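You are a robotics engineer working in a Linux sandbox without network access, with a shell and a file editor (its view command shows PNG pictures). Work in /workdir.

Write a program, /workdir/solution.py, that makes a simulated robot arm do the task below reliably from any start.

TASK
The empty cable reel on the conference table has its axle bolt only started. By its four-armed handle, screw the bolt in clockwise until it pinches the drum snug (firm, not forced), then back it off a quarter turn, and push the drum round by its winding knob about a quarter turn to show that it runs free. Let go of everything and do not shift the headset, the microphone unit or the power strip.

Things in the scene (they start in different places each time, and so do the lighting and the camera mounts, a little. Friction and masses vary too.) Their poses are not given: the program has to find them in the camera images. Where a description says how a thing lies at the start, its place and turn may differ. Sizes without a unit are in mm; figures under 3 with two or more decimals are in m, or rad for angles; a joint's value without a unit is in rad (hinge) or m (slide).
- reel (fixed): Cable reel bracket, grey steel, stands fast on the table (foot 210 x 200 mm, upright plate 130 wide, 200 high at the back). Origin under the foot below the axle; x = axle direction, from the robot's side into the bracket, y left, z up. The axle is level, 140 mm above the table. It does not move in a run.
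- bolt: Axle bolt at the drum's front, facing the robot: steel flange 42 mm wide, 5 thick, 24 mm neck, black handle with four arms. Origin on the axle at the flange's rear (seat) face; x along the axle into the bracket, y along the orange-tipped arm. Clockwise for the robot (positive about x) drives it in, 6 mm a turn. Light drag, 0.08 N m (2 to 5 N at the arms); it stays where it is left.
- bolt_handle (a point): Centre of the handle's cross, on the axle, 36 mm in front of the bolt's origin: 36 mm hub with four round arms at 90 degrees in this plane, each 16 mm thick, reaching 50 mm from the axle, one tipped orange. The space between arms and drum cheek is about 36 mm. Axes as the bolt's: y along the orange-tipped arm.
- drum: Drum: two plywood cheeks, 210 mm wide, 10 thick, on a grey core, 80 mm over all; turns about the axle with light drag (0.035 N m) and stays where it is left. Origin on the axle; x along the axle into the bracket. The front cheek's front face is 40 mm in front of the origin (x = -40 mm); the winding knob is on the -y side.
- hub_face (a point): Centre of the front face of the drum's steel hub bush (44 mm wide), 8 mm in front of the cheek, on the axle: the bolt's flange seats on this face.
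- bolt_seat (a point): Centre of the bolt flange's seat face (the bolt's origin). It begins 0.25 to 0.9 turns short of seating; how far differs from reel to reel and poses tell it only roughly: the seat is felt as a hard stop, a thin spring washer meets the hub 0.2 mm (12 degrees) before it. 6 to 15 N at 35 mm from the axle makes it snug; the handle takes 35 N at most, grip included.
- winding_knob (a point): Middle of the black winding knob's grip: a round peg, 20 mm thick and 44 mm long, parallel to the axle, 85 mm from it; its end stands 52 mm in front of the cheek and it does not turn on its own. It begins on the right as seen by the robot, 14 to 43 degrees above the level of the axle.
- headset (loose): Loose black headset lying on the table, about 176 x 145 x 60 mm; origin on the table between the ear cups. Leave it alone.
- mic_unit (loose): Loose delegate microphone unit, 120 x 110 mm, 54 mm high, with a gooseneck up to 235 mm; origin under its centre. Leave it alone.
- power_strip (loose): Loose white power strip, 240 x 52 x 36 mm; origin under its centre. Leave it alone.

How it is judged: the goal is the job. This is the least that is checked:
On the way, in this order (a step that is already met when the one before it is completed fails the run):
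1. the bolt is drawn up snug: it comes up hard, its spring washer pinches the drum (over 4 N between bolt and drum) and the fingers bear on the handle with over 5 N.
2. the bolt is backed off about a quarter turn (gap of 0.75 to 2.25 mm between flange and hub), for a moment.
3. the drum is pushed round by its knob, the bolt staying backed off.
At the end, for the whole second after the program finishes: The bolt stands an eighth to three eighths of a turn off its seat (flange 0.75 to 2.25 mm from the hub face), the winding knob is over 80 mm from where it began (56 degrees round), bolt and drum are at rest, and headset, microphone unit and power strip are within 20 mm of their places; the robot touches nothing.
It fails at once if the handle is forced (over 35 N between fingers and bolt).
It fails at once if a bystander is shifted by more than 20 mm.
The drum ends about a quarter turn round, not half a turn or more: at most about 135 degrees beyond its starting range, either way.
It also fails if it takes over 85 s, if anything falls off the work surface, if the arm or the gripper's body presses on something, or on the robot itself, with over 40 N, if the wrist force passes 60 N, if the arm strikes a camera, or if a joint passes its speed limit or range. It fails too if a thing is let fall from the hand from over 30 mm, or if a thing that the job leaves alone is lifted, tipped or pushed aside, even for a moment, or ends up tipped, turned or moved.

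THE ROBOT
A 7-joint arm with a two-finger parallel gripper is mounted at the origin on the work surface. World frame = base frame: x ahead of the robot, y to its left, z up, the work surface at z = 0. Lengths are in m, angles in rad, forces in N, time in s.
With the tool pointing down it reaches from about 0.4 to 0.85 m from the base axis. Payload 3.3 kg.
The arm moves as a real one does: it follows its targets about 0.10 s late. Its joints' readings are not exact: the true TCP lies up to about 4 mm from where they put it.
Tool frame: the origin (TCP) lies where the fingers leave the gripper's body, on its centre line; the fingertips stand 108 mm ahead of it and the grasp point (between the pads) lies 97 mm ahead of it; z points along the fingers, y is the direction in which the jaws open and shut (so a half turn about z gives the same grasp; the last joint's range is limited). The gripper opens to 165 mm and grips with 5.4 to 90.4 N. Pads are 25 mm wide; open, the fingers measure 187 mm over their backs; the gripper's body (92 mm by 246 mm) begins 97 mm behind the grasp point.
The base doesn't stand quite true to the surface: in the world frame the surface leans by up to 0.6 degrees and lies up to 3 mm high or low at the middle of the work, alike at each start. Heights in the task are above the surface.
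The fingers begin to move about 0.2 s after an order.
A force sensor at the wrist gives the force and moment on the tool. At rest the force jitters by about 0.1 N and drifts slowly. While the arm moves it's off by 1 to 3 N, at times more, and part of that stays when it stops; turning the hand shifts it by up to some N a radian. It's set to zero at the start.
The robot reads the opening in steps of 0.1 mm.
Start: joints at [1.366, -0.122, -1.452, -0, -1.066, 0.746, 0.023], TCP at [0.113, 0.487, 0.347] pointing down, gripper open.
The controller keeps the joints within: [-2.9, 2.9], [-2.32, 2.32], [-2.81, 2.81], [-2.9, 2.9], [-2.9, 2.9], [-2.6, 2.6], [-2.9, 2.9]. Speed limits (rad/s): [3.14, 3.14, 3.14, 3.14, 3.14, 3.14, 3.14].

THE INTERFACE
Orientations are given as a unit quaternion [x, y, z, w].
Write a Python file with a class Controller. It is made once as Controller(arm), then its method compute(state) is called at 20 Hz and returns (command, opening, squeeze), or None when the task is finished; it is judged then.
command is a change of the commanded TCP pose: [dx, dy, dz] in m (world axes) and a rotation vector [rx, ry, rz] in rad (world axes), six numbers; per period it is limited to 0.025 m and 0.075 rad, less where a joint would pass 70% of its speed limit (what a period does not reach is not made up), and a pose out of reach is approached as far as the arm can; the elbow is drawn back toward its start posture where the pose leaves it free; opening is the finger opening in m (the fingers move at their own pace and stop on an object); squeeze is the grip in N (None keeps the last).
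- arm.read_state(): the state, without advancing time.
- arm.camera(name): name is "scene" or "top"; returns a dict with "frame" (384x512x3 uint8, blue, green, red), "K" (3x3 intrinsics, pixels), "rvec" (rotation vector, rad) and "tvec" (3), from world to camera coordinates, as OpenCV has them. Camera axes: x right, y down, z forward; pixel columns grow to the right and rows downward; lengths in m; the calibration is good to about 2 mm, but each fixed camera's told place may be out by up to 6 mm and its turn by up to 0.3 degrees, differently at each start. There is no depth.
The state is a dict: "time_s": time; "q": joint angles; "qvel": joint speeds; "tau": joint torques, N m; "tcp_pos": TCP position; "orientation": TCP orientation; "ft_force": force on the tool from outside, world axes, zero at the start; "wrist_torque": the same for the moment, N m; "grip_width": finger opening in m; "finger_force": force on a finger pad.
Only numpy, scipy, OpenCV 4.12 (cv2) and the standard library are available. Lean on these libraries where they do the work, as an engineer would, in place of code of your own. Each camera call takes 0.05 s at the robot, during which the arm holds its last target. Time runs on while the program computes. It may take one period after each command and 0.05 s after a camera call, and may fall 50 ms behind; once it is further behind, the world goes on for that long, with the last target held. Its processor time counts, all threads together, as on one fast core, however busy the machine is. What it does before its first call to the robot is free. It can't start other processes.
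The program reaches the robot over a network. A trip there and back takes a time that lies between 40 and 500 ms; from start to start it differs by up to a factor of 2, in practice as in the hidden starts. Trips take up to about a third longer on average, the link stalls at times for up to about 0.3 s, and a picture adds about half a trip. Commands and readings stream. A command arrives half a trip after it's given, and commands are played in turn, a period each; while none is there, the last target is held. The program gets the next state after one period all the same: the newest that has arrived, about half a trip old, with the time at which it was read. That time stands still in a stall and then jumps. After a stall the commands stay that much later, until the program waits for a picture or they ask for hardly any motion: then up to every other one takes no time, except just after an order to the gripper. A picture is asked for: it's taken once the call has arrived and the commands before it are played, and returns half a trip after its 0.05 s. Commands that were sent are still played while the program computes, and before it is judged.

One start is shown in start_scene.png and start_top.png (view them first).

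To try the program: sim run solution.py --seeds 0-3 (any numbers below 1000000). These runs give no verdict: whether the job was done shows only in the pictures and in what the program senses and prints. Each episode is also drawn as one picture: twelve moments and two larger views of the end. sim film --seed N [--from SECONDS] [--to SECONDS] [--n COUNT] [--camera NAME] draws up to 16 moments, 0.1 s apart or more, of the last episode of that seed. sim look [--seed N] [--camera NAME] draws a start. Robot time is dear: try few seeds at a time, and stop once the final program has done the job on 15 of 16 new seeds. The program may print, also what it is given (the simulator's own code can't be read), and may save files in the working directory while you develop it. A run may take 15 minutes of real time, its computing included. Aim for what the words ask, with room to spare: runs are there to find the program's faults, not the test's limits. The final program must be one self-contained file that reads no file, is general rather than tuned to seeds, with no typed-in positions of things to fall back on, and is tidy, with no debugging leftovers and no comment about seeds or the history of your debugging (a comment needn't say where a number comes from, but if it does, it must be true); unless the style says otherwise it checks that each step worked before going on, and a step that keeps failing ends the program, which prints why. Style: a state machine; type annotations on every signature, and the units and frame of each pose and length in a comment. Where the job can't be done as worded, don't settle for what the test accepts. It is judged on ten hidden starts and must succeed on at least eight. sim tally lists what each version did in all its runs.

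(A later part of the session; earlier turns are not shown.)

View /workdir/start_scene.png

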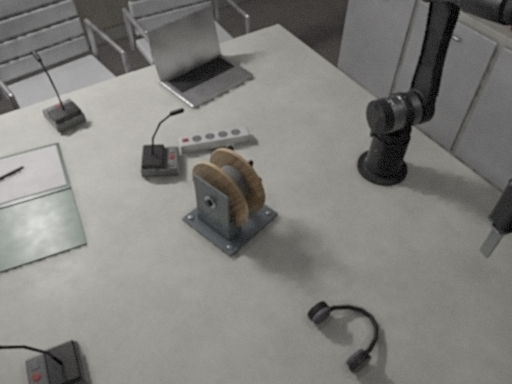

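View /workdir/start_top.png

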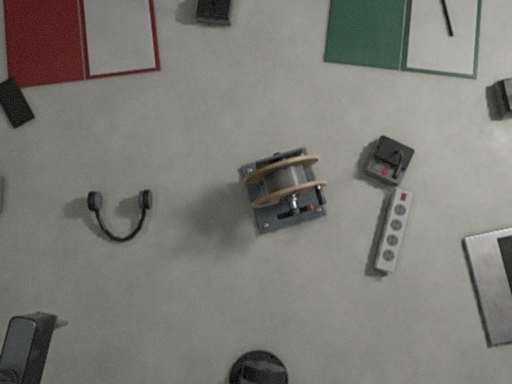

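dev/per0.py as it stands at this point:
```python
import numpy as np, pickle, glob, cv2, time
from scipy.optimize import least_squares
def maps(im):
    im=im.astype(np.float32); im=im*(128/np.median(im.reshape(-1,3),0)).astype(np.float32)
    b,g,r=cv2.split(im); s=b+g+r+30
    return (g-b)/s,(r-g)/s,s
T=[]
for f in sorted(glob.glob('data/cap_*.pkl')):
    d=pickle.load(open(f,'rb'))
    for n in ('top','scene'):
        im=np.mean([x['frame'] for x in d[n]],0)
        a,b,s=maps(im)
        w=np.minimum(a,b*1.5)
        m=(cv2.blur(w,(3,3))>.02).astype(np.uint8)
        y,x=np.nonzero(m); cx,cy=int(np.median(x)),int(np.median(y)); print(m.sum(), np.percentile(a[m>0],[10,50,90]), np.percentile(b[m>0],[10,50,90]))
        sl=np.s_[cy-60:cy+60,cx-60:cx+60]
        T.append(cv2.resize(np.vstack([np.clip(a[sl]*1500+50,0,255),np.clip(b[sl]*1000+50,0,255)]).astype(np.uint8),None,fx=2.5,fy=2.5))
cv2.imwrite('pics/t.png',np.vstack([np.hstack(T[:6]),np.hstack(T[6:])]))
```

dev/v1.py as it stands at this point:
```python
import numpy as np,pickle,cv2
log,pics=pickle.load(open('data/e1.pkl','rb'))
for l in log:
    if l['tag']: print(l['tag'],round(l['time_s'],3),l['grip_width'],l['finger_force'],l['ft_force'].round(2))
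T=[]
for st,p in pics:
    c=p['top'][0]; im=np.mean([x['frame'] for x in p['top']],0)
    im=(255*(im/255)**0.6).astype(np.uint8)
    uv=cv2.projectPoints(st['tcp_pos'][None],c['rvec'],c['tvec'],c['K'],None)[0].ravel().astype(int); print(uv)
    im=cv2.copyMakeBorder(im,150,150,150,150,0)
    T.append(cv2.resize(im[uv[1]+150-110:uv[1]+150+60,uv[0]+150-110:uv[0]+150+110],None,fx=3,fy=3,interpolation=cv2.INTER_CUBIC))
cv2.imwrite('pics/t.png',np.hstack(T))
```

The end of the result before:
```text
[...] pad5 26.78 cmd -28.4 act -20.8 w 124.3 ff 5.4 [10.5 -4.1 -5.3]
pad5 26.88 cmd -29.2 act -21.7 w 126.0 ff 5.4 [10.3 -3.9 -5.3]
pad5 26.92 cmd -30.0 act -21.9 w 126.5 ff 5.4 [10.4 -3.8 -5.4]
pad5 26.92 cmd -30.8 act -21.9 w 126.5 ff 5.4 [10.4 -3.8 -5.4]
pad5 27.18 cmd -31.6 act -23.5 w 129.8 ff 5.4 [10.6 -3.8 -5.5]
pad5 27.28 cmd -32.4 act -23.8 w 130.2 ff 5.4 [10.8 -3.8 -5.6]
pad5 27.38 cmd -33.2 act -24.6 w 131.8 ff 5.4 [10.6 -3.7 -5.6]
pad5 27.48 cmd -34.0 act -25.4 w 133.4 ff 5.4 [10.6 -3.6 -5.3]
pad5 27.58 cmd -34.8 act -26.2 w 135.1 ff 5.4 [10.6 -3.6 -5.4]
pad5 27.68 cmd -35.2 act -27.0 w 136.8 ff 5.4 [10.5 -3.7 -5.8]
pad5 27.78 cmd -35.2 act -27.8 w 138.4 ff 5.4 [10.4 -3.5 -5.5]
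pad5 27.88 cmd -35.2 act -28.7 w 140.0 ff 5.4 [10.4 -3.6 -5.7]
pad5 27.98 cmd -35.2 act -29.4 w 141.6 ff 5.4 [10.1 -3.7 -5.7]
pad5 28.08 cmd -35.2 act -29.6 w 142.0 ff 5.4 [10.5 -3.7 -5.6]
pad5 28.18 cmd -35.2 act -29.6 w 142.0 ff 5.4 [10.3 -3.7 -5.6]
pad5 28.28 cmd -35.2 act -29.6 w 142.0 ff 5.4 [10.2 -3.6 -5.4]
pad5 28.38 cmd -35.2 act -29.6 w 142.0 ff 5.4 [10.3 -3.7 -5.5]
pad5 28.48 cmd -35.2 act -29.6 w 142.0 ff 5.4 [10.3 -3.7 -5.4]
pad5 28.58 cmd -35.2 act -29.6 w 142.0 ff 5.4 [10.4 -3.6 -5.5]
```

```bash
cd /workdir; cat > dev/v3.py <<'E'
import numpy as np,pickle
from scipy.spatial.transform import Rotation as Rot
log,pics=pickle.load(open('data/e2.pkl','rb'))
def avg(t0,t1):
    L=[l for l in log if t0<=l['time_s']<=t1]
    return np.mean([l['ft_force'] for l in L],0),np.mean([l['wrist_torque'] for l in L],0),L[-1]
for a,b in(((7.5,8.1),(10.4,11)),((7.5,8.1),(11.4,12)),((7.5,8.1),(12.4,13)),((17.5,18.3),(20,20.6)),((25,25.5),(28.1,28.6))):
    f0,m0,_=avg(*a);f,m,l=avg(*b);R=Rot.from_quat(l['orientation']).inv()
    f=R.apply(f-f0);m=R.apply(m-m0);r=np.cross(f,m)/(f@f)
    y=-np.sign(f[1])*(l['grip_width']/2+.011) if a[0]<20 else np.sign(f[1])*l['grip_width']/2
    print(f.round(2),m.round(3),(r+f*(y-r[1])/f[1]).round(4),m@f/(f@f))
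log,pics=pickle.load(open('data/e1.pkl','rb'))
from scipy.optimize import least_squares
log=log+pickle.load(open('data/e2.pkl','rb'))[0]
for l in log[::25]: print(l['q'].round(2),l['tcp_pos'].round(3),l['ft_force'].round(1),l['wrist_torque'].round(2))
E
python3 dev/v3.py
```

```text
[-0.61 10.83 -6.67] [-2.058 -0.173  0.026] [ 0.0029 -0.0612  0.2279] -0.004907832348975582
[ -1.46  20.23 -13.02] [-3.718 -0.305  0.03 ] [ 0.0049 -0.0644  0.2254] -0.001957144607088676
[-0.44 10.98 -5.35] [-2.127 -0.077  0.052] [ 0.0066 -0.0622  0.2241] -0.0012006812683711056
[-1.08 14.18 -8.91] [-2.643 -0.152  0.047] [ 0.0094 -0.0709  0.231 ] 0.0010664729122596443
[  0.58 -10.69   5.39] [2.086 0.119 0.069] [-0.0015 -0.071   0.2308] 0.00220097208986397
[ 1.37 -0.12 -1.45  0.   -1.07  0.74  0.02] [0.112 0.487 0.344] [0. 0. 0.] [-0.   -0.   -0.01]
[ 0.98 -0.18 -1.41 -0.   -1.11  0.8   0.08] [0.274 0.386 0.392] [ 2.6 -1.  -0. ] [-0.04 -0.06  0.02]
[ 0.66 -0.14 -1.32 -0.   -1.1   0.85  0.12] [0.388 0.286 0.423] [ 3.2 -1.7 -0.3] [-0.05 -0.1   0.02]
[ 0.08 -0.23 -1.39 -0.   -1.15  0.84  0.04] [0.442 0.023 0.422] [ 4.1 -5.8 -0.2] [-0.22 -0.18  0.05]
[ 0.03 -0.22 -1.38 -0.   -1.14  0.84  0.03] [0.45  0.    0.423] [ 4.6 -5.4 -0.4] [-0.18 -0.15  0.06]
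[ 0.03 -0.22 -1.38 -0.   -1.14  0.83  0.02] [0.451 0.    0.423] [ 4.5 -5.4 -0.2] [-0.18 -0.13  0.05]
[ 0.03 -0.22 -1.38 -0.   -1.14  0.83  0.02] [0.451 0.    0.423] [ 4.6 -5.3 -0.2] [-0.18 -0.13  0.06]
[ 0.03 -0.22 -1.38 -0.   -1.14  0.84  0.03] [0.451 0.    0.423] [ 4.7 -5.4 -0.1] [-0.18 -0.14  0.05]
[ 0.03 -0.22 -1.38 -0.   -1.14  0.83  0.03] [0.451 0.    0.423] [ 4.5 -5.4 -0. ] [-0.18 -0.12  0.08]
[ 0.05 -0.69 -1.82 -0.03 -1.04  0.37  0.05] [ 0.45  -0.     0.423] [ 3.9 -5.5  3.2] [-0.19  0.72 -0.06]
[ 0.06 -0.7  -1.8  -0.04 -1.03  0.36  0.05] [0.456 0.    0.446] [ 3.3 -4.9  3.7] [-0.17  0.8  -0.06]
[ 0.08 -0.67 -1.55 -0.08 -0.81  0.24  0.07] [0.518 0.    0.712] [ 0.6 -5.   5.7] [-0.13  1.26 -0.15]
[ 0.07 -0.57 -1.41 -0.1  -0.65  0.15  0.08] [0.551 0.    0.852] [-0.2 -5.3  6.1] [-0.08  1.36 -0.16]
[ 0.07 -0.57 -1.41 -0.1  -0.65  0.15  0.08] [0.551 0.    0.853] [-0.2 -5.5  6.2] [-0.11  1.37 -0.17]
[ 0.07 -0.57 -1.41 -0.1  -0.65  0.15  0.08] [0.55  0.    0.853] [-0.2 -5.4  6. ] [-0.11  1.37 -0.17]
[ 0.07 -0.57 -1.41 -0.11 -0.64  0.16  0.6 ] [ 0.55  -0.     0.853] [-0.4 -8.4  5.5] [-0.12  1.39 -0.27]
[ 0.08 -0.57 -1.41 -0.11 -0.64  0.17  1.56] [ 0.55  -0.     0.852] [ -0.5 -11.2   0.9] [-0.11  1.52 -0.36]
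[ 1.37 -0.12 -1.45  0.   -1.07  0.74  0.02] [0.112 0.487 0.344] [0. 0. 0.] [-0.   -0.   -0.01]
[ 1.13 -0.23 -1.51 -0.   -1.12  0.75 -0.2 ] [0.204 0.404 0.365] [0.5 0.4 0.1] [0.01 0.03 0.  ]
[ 0.49 -0.19 -1.39 -0.   -1.12  0.82 -0.82] [0.417 0.207 0.406] [ 0.  -0.4 -0.5] [-0.01  0.    0.  ]
[ 0.12  0.12 -1.05  0.   -1.    0.97 -1.17] [0.583 0.058 0.44 ] [ 0.2  0.1 -0.1] [-0.02 -0.03  0.  ]
[ 0.1   0.11 -1.26  0.   -0.96  0.8  -1.19] [0.596 0.048 0.331] [0.4 0.1 0.2] [-0.02 -0.01 -0.01]
[ 0.09  0.13 -1.25  0.   -0.96  0.81 -1.19] [0.601 0.045 0.331] [0.1 0.3 0.1] [-0.01  0.01 -0.  ]
[ 0.09  0.15 -1.23  0.   -0.95  0.82 -1.2 ] [0.611 0.042 0.331] [ 0.4  0.2 -0. ] [-0.01 -0.01 -0.01]
[ 0.08  0.17 -1.2   0.   -0.94  0.83 -1.2 ] [0.617 0.041 0.331] [-9.9  3.9  6.7] [ 0.73  1.89 -0.02]
[ 0.08  0.19 -1.19  0.   -0.94  0.84 -1.21] [0.622 0.039 0.331] [-9.7  3.9  6.6] [ 0.74  1.91 -0.03]
[ 0.08  0.19 -1.19  0.01 -0.94  0.85 -1.21] [0.62  0.04  0.332] [-18.3   7.2  13.2] [ 1.34  3.48 -0.02]
[ 0.08  0.19 -1.19  0.01 -0.94  0.84 -1.21] [0.622 0.04  0.331] [-9.9  3.7  5.3] [ 0.65  2.01 -0.04]
[ 0.1   0.11 -1.26  0.   -0.96  0.8  -1.19] [0.596 0.047 0.331] [ 0.3 -0.2 -0.2] [-0.    0.02  0.  ]
[ 0.1   0.12 -1.26  0.   -0.96  0.8  -1.19] [0.598 0.046 0.33 ] [ 0.7  0.  -0.2] [-0.02 -0.    0.01]
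[ 0.09  0.14 -1.24  0.   -0.95  0.81 -1.2 ] [0.605 0.044 0.331] [ 0.5 -0.1 -0.1] [ 0. -0. -0.]
[ 0.09  0.15 -1.23  0.   -0.95  0.81 -1.2 ] [0.611 0.043 0.331] [ 0.2 -0.1 -0.3] [-0.01  0.    0.01]
[ 0.08  0.16 -1.21  0.01 -0.95  0.83 -1.2 ] [0.613 0.042 0.331] [-10.    3.6   6.7] [ 0.62  1.89 -0.05]
[ 0.08  0.17 -1.21  0.01 -0.95  0.83 -1.2 ] [0.613 0.042 0.331] [-13.1   4.8   8.9] [ 0.88  2.51 -0.03]
[ 0.1   0.12 -1.2   0.   -0.97  0.85 -1.19] [0.595 0.047 0.361] [0.  0.3 2.1] [ 0.01  0.04 -0.02]
[ 0.07  0.24 -1.13  0.   -0.91  0.86 -1.22] [0.649 0.032 0.331] [-0.   0.1 -0.1] [ 0.01 -0.01 -0.  ]
[ 0.07  0.22 -1.15  0.   -0.92  0.85 -1.22] [0.641 0.034 0.331] [ 0.5 -0.2  0.2] [-0.02 -0.02 -0.01]
[ 0.07  0.2  -1.17  0.   -0.93  0.84 -1.21] [0.632 0.037 0.331] [ 0.2  0.1 -0. ] [-0.05 -0.03  0.01]
[ 0.08  0.18 -1.2  -0.   -0.93  0.82 -1.21] [0.627 0.036 0.331] [10.5 -3.7 -5.2] [-0.74 -2.02 -0.07]
[ 0.08  0.16 -1.22 -0.   -0.94  0.81 -1.2 ] [0.62  0.038 0.33 ] [10.4 -3.6 -5.4] [-0.71 -1.95 -0.09]
[ 0.07  0.2  -1.18  0.   -0.93  0.83 -1.21] [0.631 0.036 0.331] [ 3.7 -2.1  0.3] [-0.45 -0.78 -0.07]
```

```bash
cd /workdir; cat > dev/head.py <<'E'
"""Snug the reel's axle bolt, back it off a quarter turn and push the drum round.

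The right finger of the half-open gripper works as a paddle.  Loaded alone, a
finger gives way at twice the squeeze, so at the lightest squeeze the jaw is an
11 N force limiter: the bolt cannot be forced however late the link reports the
seat, and the jaw giving way is the sign that the seat is reached.

Lengths are in m, angles in rad, forces in N and times in s.
World frame: the robot's base frame.
Reel frame: origin on the axle in the middle of the drum, x along the axle into
the bracket, y left, z up.
Clock angle: about the axle, 0 straight up, positive clockwise for the robot.
"""
from __future__ import annotations

from collections.abc import Callable, Generator, Sequence
from enum import Enum, auto
from typing import Any, NamedTuple

import cv2
import numpy as np
from scipy.optimize import least_squares
from scipy.spatial.transform import Rotation

Array = np.ndarray
Part = tuple[Array, int]  # corners of a convex solid (m, reel frame), its paint (0..255)

DEG = np.pi / 180  # rad
QUARTER = np.pi / 2  # rad

# The reel (m, reel frame).
AXLE_HEIGHT = 0.140  # above the table
CHEEK_RADIUS = 0.105
CHEEK_FRONT_X = -0.040
CHEEK_THICKNESS = 0.010
HANDLE_X = -0.087  # plane of the arms, with the bolt half a turn off its seat
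ARM_RADIUS = 0.008
ARM_LENGTH = 0.042  # from the axle to the centre of an arm's round end
KNOB_RADIUS = 0.010
KNOB_ORBIT = 0.085
KNOB_X = (-0.092, -0.048)  # ends of the grip


class StepFailed(Exception):
    """A step did not do what it should; the message says why."""


E
cat > dev/vision.py <<'E'
# ------------------------------------------------------------------ vision

def reel_to_world(reel: Array, points: Array) -> Array:
    """Points (m) from the reel frame to the world; reel is world x, y (m) and yaw (rad)."""
    cos, sin = np.cos(reel[2]), np.sin(reel[2])
    turn = np.array([[cos, sin, 0.0], [-sin, cos, 0.0], [0.0, 0.0, 1.0]])
    return points @ turn + [reel[0], reel[1], AXLE_HEIGHT]


def on_clock(x: float, radius: float, angle: float) -> Array:
    """The point (m, reel frame) at a radius (m) and clock angle (rad) in the plane x (m)."""
    return np.array([x, -radius * np.sin(angle), radius * np.cos(angle)])


def cylinder(x0: float, x1: float, radius: float) -> Array:
    """Corners (m, reel frame) of a cylinder on the axle between the planes x0 and x1 (m)."""
    angles = np.linspace(0, 2 * np.pi, 40, endpoint=False)
    return np.array([on_clock(x, radius, a) for x in (x0, x1) for a in angles])


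def slab(x0: float, x1: float, width: float, height: float) -> Array:
    """Corners (m, reel frame) of a box that stands on the table, centred under the axle."""
    return np.array([[x, y, z - AXLE_HEIGHT] for x in (x0, x1)
                     for y in (-width / 2, width / 2) for z in (0.0, height)])


# Solids (m, reel frame).  Sizes that the task does not give are fitted to camera pictures.
CHEEKS = [cylinder(-0.040, -0.030, CHEEK_RADIUS), cylinder(0.030, 0.040, CHEEK_RADIUS)]
STEEL = [slab(-0.110, 0.100, 0.200, 0.009), slab(0.056, 0.068, 0.130, 0.200),
         cylinder(-0.030, 0.030, 0.050), cylinder(-0.048, -0.040, 0.022),
         cylinder(-0.078, -0.048, 0.012)]
HANDLE_HUB = cylinder(HANDLE_X - ARM_RADIUS, HANDLE_X + ARM_RADIUS, 0.018)
KNOB_PEG = cylinder(*KNOB_X, KNOB_RADIUS)
ARM_END = np.vstack([cylinder(x, x, np.sqrt(ARM_RADIUS**2 - x**2))[:40:4]
                     for x in ARM_RADIUS * np.sin(np.linspace(-1.5, 1.5, 7))])


def handle_solids(angle: float) -> list[Array]:
    """The handle (m, reel frame) with one arm at this clock angle (rad)."""
    return [HANDLE_HUB] + [
        np.vstack([ARM_END + on_clock(HANDLE_X, r, angle + k * QUARTER) for r in (0.0, ARM_LENGTH)])
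        for k in range(4)]


def knob_solids(angle: float) -> list[Array]:
    """The winding knob (m, reel frame) at this clock angle (rad)."""
    return [KNOB_PEG + on_clock(0.0, KNOB_ORBIT, angle)]


class View:
    """The mean of some pictures from one camera, with the cues that the reel is found by."""

    WINDOW = 140  # px, side of the square that holds the reel
    OVERSAMPLE = 4
    COLOUR_BLUR = 1.4  # px, how much softer than the model the colour cues are

    def __init__(self, shots: Sequence[dict[str, Any]]) -> None:
        self.matrix = np.asarray(shots[0]["K"], float)  # px
        self.turn = cv2.Rodrigues(np.asarray(shots[0]["rvec"], float))[0]  # world to camera
        self.shift = np.asarray(shots[0]["tvec"], float).ravel()  # m, camera frame
        self.eye = -self.turn.T @ self.shift  # m, world
        image = np.mean([shot["frame"] for shot in shots], axis=0, dtype=np.float32)
        image *= 100 / np.median(image[::4, ::4].reshape(-1, 3), axis=0)  # the table is grey
        blue, green, red = cv2.split(image)
        grey = cv2.cvtColor(image, cv2.COLOR_BGR2GRAY)
        level = cv2.GaussianBlur(grey, (0, 0), 1.5) + 20
        self.yellowness = cv2.GaussianBlur(green - blue, (0, 0), 0.7) / level
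        self.redness = cv2.GaussianBlur(red - green, (0, 0), 0.7) / level
        # Thin things darker than their surroundings, and the orange tip with them.
        disc = cv2.getStructuringElement(cv2.MORPH_ELLIPSE, (13, 13))
        log_grey = np.log(cv2.GaussianBlur(grey, (0, 0), 0.6) + 10)
        dark = cv2.morphologyEx(log_grey, cv2.MORPH_BLACKHAT, disc)
        orange = 8 * (self.redness - 0.6 * self.yellowness - 0.06)
        self.blackness = np.clip(np.maximum(dark, orange), 0, 0.7)

    def project(self, points: Array) -> Array:
        """Pixels of points (m, world)."""
        rays = (points @ self.turn.T + self.shift) @ self.matrix.T
        return rays[..., :2] / rays[..., 2:]

    def window(self, reel: Array, centre: Array, size: int) -> Array:
        """Top left pixel of a square of this size (px) round a point (m, reel frame)."""
        return np.round(self.project(reel_to_world(reel, centre)) - size / 2)

    @staticmethod
    def crop(image: Array, corner: Array, size: int) -> Array:
        """The square of this size (px) with its top left pixel at corner."""
        return cv2.getRectSubPix(image, (size, size), tuple(corner + (size - 1) / 2))

    def render(self, reel: Array, parts: Sequence[Part], corner: Array, size: int) -> Array:
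        """The parts painted far to near into a square window, scaled to 0..1."""
        eye_x = (self.eye[:2] - reel[:2]) @ [np.cos(reel[2]), np.sin(reel[2])]  # m, reel frame

        def depth(part: Part) -> float:
            """How far along the axle the part is from the camera (m); the foot is under all."""
            low, high = part[0].min(axis=0), part[0].max(axis=0)
            return np.inf if high[2] < -CHEEK_RADIUS else abs(np.clip(eye_x, low[0], high[0]) - eye_x)

        canvas = np.zeros((size * self.OVERSAMPLE,) * 2, np.uint8)
        for solid, paint in sorted(parts, key=depth, reverse=True):
            pixels = (self.project(reel_to_world(reel, solid)) - corner + 0.5) * self.OVERSAMPLE - 0.5
            outline = cv2.convexHull(np.round(16 * pixels).astype(np.int32))
            cv2.fillConvexPoly(canvas, outline, paint, cv2.LINE_8, 4)
        return cv2.resize(canvas, (size, size), interpolation=cv2.INTER_AREA) / np.float32(255)

    def guess_reel(self) -> Array:
        """Rough reel pose (world x, y in m, yaw in rad) from the densest patch of plywood colour."""
        wood = ((self.yellowness > 0.05) & (self.redness > 0.25 * self.yellowness)
                & (self.redness < 1.5 * self.yellowness))
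        densest = cv2.minMaxLoc(cv2.blur(wood.astype(np.float32), (61, 61)))[3]
        pixels = np.argwhere(wood)[:, ::-1]
        pixels = pixels[np.linalg.norm(pixels - densest, axis=1) < 55]
        if len(pixels) < 150:
            raise StepFailed("no plywood drum is in view")
        ray = self.turn.T @ np.linalg.solve(self.matrix, [*pixels.mean(axis=0), 1.0])
        centre = self.eye + ray * (AXLE_HEIGHT - self.eye[2]) / ray[2]
        return np.array([centre[0], centre[1], 0.0])

    def fit_reel(self, reel: Array) -> Array:
        """Refine a reel pose (world x, y in m, yaw in rad) until the model matches the colours."""
        size = self.WINDOW
        corner = self.window(reel, np.zeros(3), size)
        warmth = self.crop(self.yellowness + 0.5 * self.redness, corner, size)
        layers = [[(s, wood) for s in CHEEKS] + [(s, 255 - wood) for s in STEEL] for wood in (255, 0)]
        steps = np.array([0.001, 0.001, 0.01])  # m, m, rad

        def misfit(pose: Array, seen: Array, blur: float) -> Array:
            """What is left of the picture once wood, steel and table get their best colours."""
            drawn = [cv2.GaussianBlur(self.render(pose, parts, corner, size), (0, 0),
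                                      np.hypot(self.COLOUR_BLUR, blur)).ravel() for parts in layers]
            basis = np.column_stack([*drawn, np.ones(size * size)])
            return seen - basis @ np.linalg.lstsq(basis.T @ basis, basis.T @ seen, rcond=None)[0]

        def slopes(pose: Array, seen: Array, blur: float) -> Array:
            """Central differences, wide enough to step over the renderer's pixel grid."""
            return np.column_stack([misfit(pose + d, seen, blur) - misfit(pose - d, seen, blur)
                                    for d in np.diag(steps)]) / (2 * steps)

        for blur in (4.0, 0.3):  # px
            seen = cv2.GaussianBlur(warmth, (0, 0), blur).ravel()
            fit = least_squares(misfit, reel, slopes, x_scale=steps, ftol=1e-3, max_nfev=10,
                                args=(seen, blur))
            reel = fit.x
        if np.var(fit.fun) > 0.5 * np.var(seen):
            raise StepFailed("what the camera shows does not match the reel")
        return reel

    def match(self, reel: Array, solids: Sequence[Array], centre: Array, size: int) -> float:
        """Correlation of black solids with the picture in a window (px) round centre (m, reel frame)."""
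        corner = self.window(reel, centre, size)
        drawn = self.render(reel, [(s, 255) for s in solids] + [(s, 0) for s in CHEEKS], corner, size)
        seen = self.crop(self.blackness, corner - 1, size + 2)
        return float(cv2.matchTemplate(seen, cv2.GaussianBlur(drawn, (0, 0), 0.7), cv2.TM_CCOEFF_NORMED).max())


E
cat dev/head.py dev/vision.py > dev/vis2.py; cat > dev/t2.py <<'E'
import sys,pickle,glob,time; sys.path.insert(0,'dev')
from vis2 import *
T=[]
np.set_printoptions(linewidth=200,precision=2,suppress=True)
for f in sorted(glob.glob('data/cap_*.pkl')):
    d=pickle.load(open(f,'rb')); t=time.process_time()
    top,sc=View(d['top'][:2]),View(d['scene'][:2])
    p=top.fit_reel(top.guess_reel()); p2=sc.fit_reel(p); t1=time.process_time()
    V=[(top,p),(sc,p2)]
    A=np.arange(-45,45,3)*DEG; K=np.arange(-90,120,3)*DEG
    sh=np.array([[v.match(q,handle_solids(a),np.array([HANDLE_X,0,0]),56) for a in A] for v,q in V])
    sk=np.array([[v.match(q,knob_solids(a),on_clock(-.07,KNOB_ORBIT,a),32) for a in K] for v,q in V])
    print((p*1000),(p2-p)*1000,'H',A[sh.argmax(1)]/DEG,sh.max(1),sh.min(1),'K',K[sk.argmax(1)]/DEG,sk.max(1),round(t1-t,2),round(time.process_time()-t1,2))
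    a=A[sh.sum(0).argmax()];k=K[sk.sum(0).argmax()]; print('   ',a/DEG,k/DEG,sk.sum(0)[abs(K-k)>.4].max(),sk.sum(0).max())
    for v,q in V:
        c=v.window(q,np.array([-.07,0,0.02]),90)
        im=np.mean([x['frame'] for x in d['top' if v is top else 'scene']],0,dtype=np.float32)
        im=cv2.resize(v.crop(im*1.5,c,90),None,fx=4,fy=4,interpolation=cv2.INTER_CUBIC).clip(0,255).astype(np.uint8)
        for pts in handle_solids(a)[1:]+knob_solids(k):
            uv=(v.project(reel_to_world(q,pts))-c+.5)*4-.5
            cv2.polylines(im,[cv2.convexHull(np.round(uv*16).astype(np.int32))],True,(0,255,0),1,cv2.LINE_AA,4)
        b=cv2.resize(v.crop(v.blackness*360,c,90),(180,180)).astype(np.uint8); b=np.vstack([b,b*0])
        T.append(np.hstack([im,cv2.cvtColor(b,cv2.COLOR_GRAY2BGR)]))
cv2.imwrite('pics/t.png',np.vstack([np.hstack(T[i:i+4]) for i in(0,4,8)]))
E
python3 dev/t2.py
```

View /workdir/pics/t.png

```text
[ 549.77 -132.78 -227.29] [-10.28  11.81 -28.59] H [-24. -27.] [0.62 0.73] [0.56 0.57] K [51. 30.] [0.56 0.69] 0.72 0.32
    -27.0 51.0 0.6825638115406036 1.2360124588012695
[651.37 204.57 272.29] [  8.97 -10.09   6.57] H [33. 36.] [0.45 0.81] [0.37 0.39] K [69. 99.] [0.84 1.  ] 0.72 0.32
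    36.0 75.0 1.5940338373184204 1.7631946802139282
[ 721.33   -7.02 -289.03] [-14.88  -3.08  13.02] H [-30. -30.] [0.59 0.78] [0.48 0.68] K [63. 75.] [0.53 0.73] 0.76 0.32
    -29.999999999999996 63.0 0.7546925842761993 1.2422583103179932
[574.12 -98.79  62.03] [ -1.26   4.43 -12.07] H [-12. -12.] [0.62 0.72] [0.53 0.41] K [57. 90.] [0.67 1.  ] 0.62 0.32
    -12.0 108.0 1.140972763299942 1.6275081634521484
[ 572.38   52.29 -137.31] [-0.96 -3.17  9.55] H [-36. -33.] [0.59 0.81] [0.51 0.6 ] K [ 57. 114.] [0.79 1.  ] 0.71 0.32
    -33.0 117.0 1.557873010635376 1.6158347725868225
[ 701.3     1.92 -245.52] [-6.61 -6.33 -5.98] H [0. 3.] [0.66 0.77] [0.54 0.67] K [60. 75.] [0.57 0.83] 0.67 0.33
    3.0 69.0 0.7846126928925514 1.3847088813781738
```

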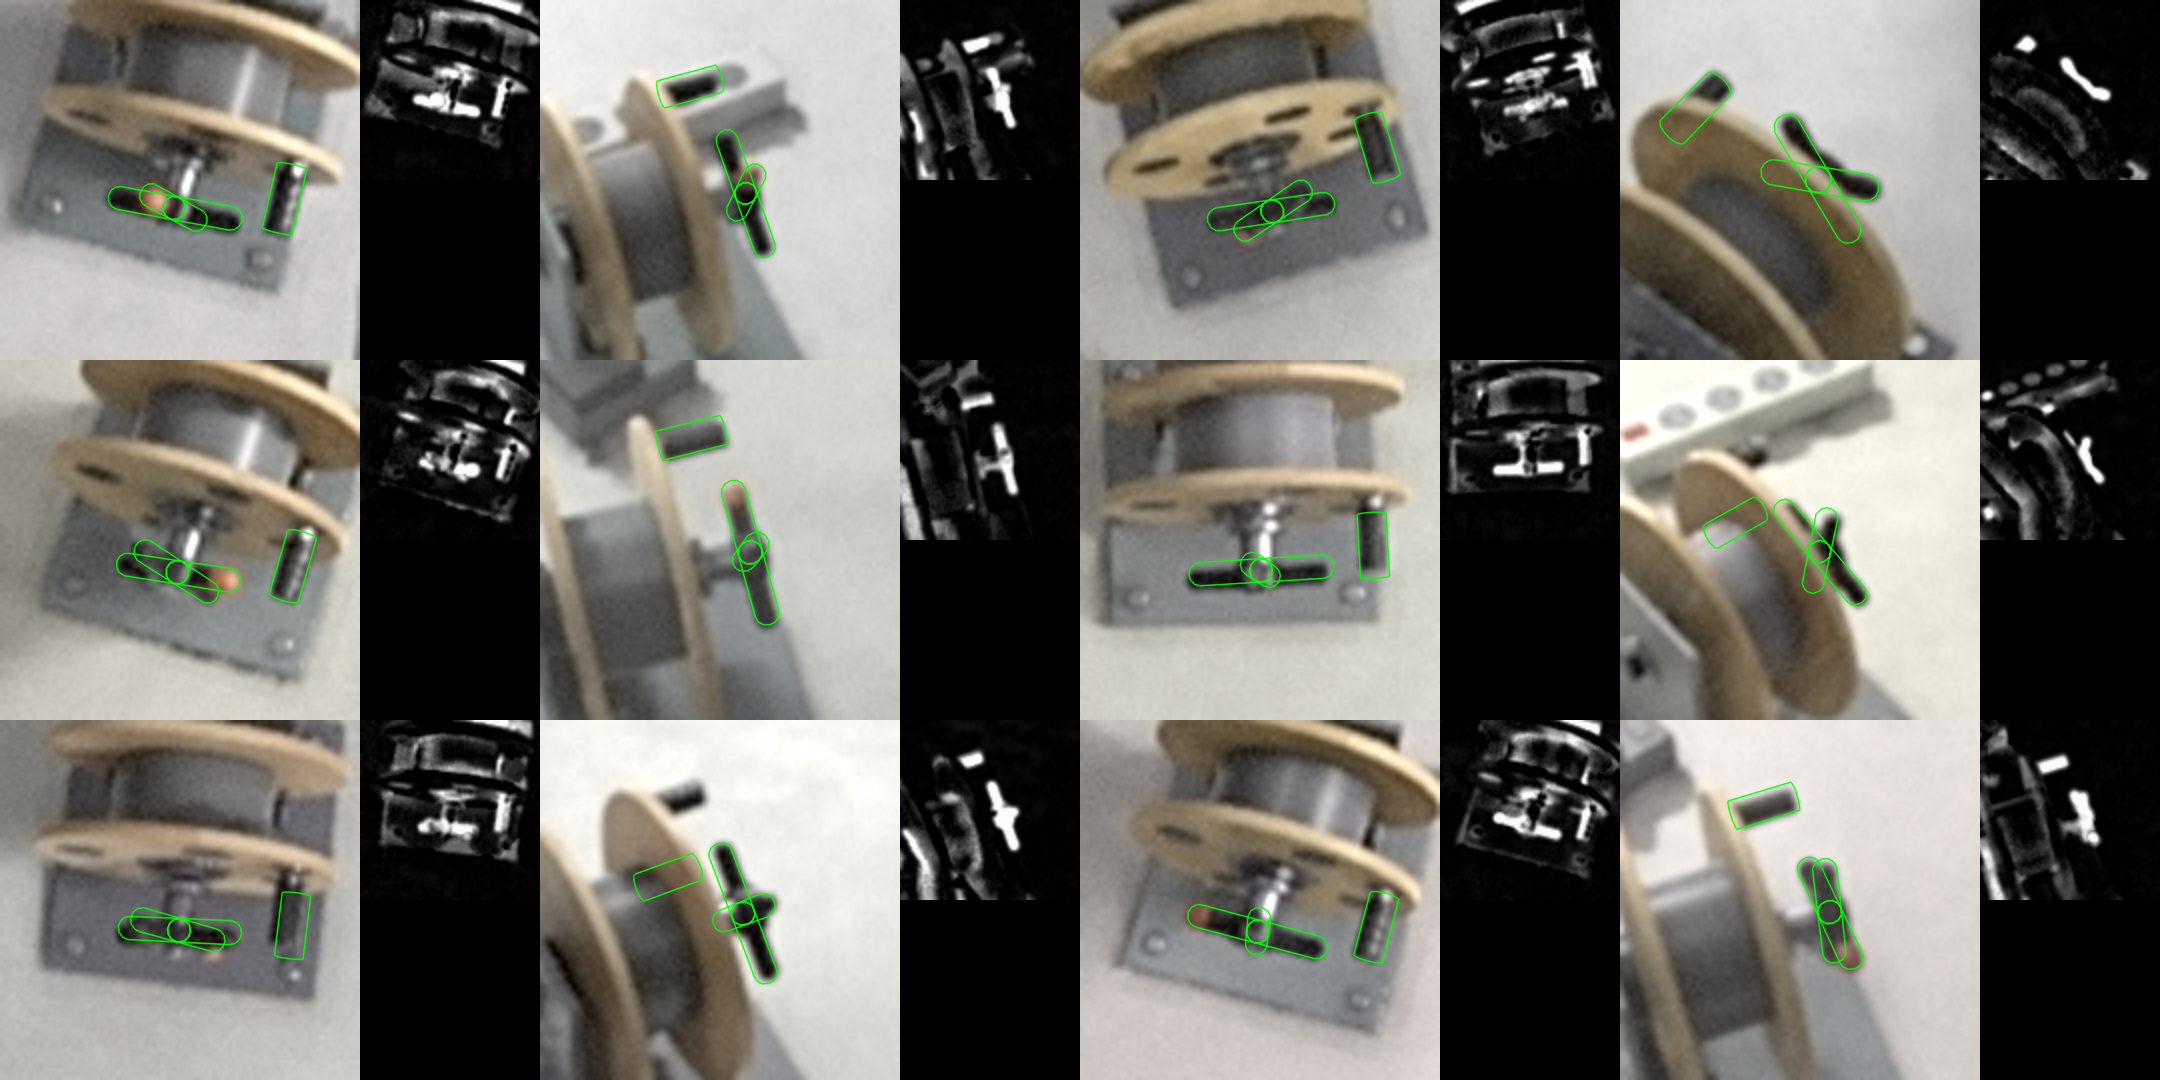

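```bash
cd /workdir; python3 - <<'E'
s=open('dev/vision.py').read()
i=s.index('    def match(')
s=s[:i]+'''    def match(self, reel: Array, solids: Sequence[Array], centre: Array, size: int) -> float:
        """Black less non-black area (px) that solids cover, in a window round centre (m, reel frame)."""
        corner = self.window(reel, centre, size)
        drawn = self.render(reel, [(s, 255) for s in solids] + [(s, 0) for s in CHEEKS], corner, size)
        return float(np.sum(drawn * (2 * self.crop(self.blackness, corner, size) - 1)))


'''
s=s.replace("np.clip(np.maximum(dark, orange), 0, 0.7)","np.clip(np.maximum(dark, orange) / 0.6, 0, 1)")
open('dev/vision.py','w').write(s)
E
cat dev/head.py dev/vision.py > dev/vis2.py; sed -i 's/\*360/*255/' dev/t2.py; python3 dev/t2.py
cat > dev/t3.py <<'E'
import sys,pickle,glob,time; sys.path.insert(0,'dev')
import vis2
from vis2 import *
np.set_printoptions(linewidth=200,precision=1,suppress=True)
D=[]
for f,a in zip(sorted(glob.glob('data/cap_*.pkl')),(-27,36,-30,-12,-33,3)):
    d=pickle.load(open(f,'rb'))
    top,sc=View(d['top']),View(d['scene'])
    p=top.fit_reel(top.guess_reel()); p2=sc.fit_reel(p); D+=[(top,p,a),(sc,p2,a)]
for L in(.038,.042,.046,.05):
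  for X in (-.084,-.087,-.09):
    vis2.ARM_LENGTH=L;vis2.HANDLE_X=X
    print(L,X,sum(v.match(q,handle_solids(a*DEG),np.array([HANDLE_X,0,0]),56) for v,q,a in D))
E
python3 dev/t3.py
```

View /workdir/pics/t.png

```text
[ 549.77 -132.78 -227.29] [-10.28  11.81 -28.59] H [-24. -24.] [139.79 133.71] [113.01  69.3 ] K [-9. 60.] [32.29 52.23] 0.72 0.16
    -24.0 51.0 -1.5195255279541016 72.53069686889648
[651.37 204.57 272.29] [  8.97 -10.09   6.57] H [33. 33.] [ 72.36 120.48] [23.79 -9.58] K [69. 75.] [87.07 39.41] 0.78 0.15
    33.0 72.0 26.89601707458496 122.98815536499023
[ 721.33   -7.02 -289.03] [-14.88  -3.08  13.02] H [-30. -30.] [ 90.41 118.46] [36.61 86.1 ] K [63. 69.] [15.87 40.14] 0.82 0.16
    -29.999999999999996 66.0 -62.17180824279785 45.810805320739746
[574.12 -98.79  62.03] [ -1.26   4.43 -12.07] H [-21. -18.] [56.69 87.76] [41.15 -5.96] K [54. 66.] [45.3  13.88] 0.67 0.16
    -18.0 54.0 27.70270538330078 48.92550086975098
[ 572.38   52.29 -137.31] [-0.96 -3.17  9.55] H [-36. -33.] [ 79.97 185.91] [47.9  87.66] K [54. 63.] [70.35 48.52] 0.73 0.16
    -33.0 57.0 1.2775936126708984 112.50641250610352
[ 701.3     1.92 -245.52] [-6.61 -6.33 -5.98] H [12.  3.] [133.18 157.46] [ 80.54 106.36] K [63. 75.] [20.88 66.66] 0.67 0.15
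    3.0 69.0 -41.336748123168945 67.87344741821289
0.038 -0.084 1109.5538864135742
0.038 -0.087 1337.8254928588867
0.038 -0.09 1275.6849555969238
0.042 -0.084 1097.96630859375
0.042 -0.087 1347.7842407226562
0.042 -0.09 1274.5824356079102
0.046 -0.084 984.2931175231934
0.046 -0.087 1217.6649742126465
0.046 -0.09 1137.941146850586
0.05 -0.084 795.536018371582
0.05 -0.087 1015.3154792785645
0.05 -0.09 927.0862140655518
```

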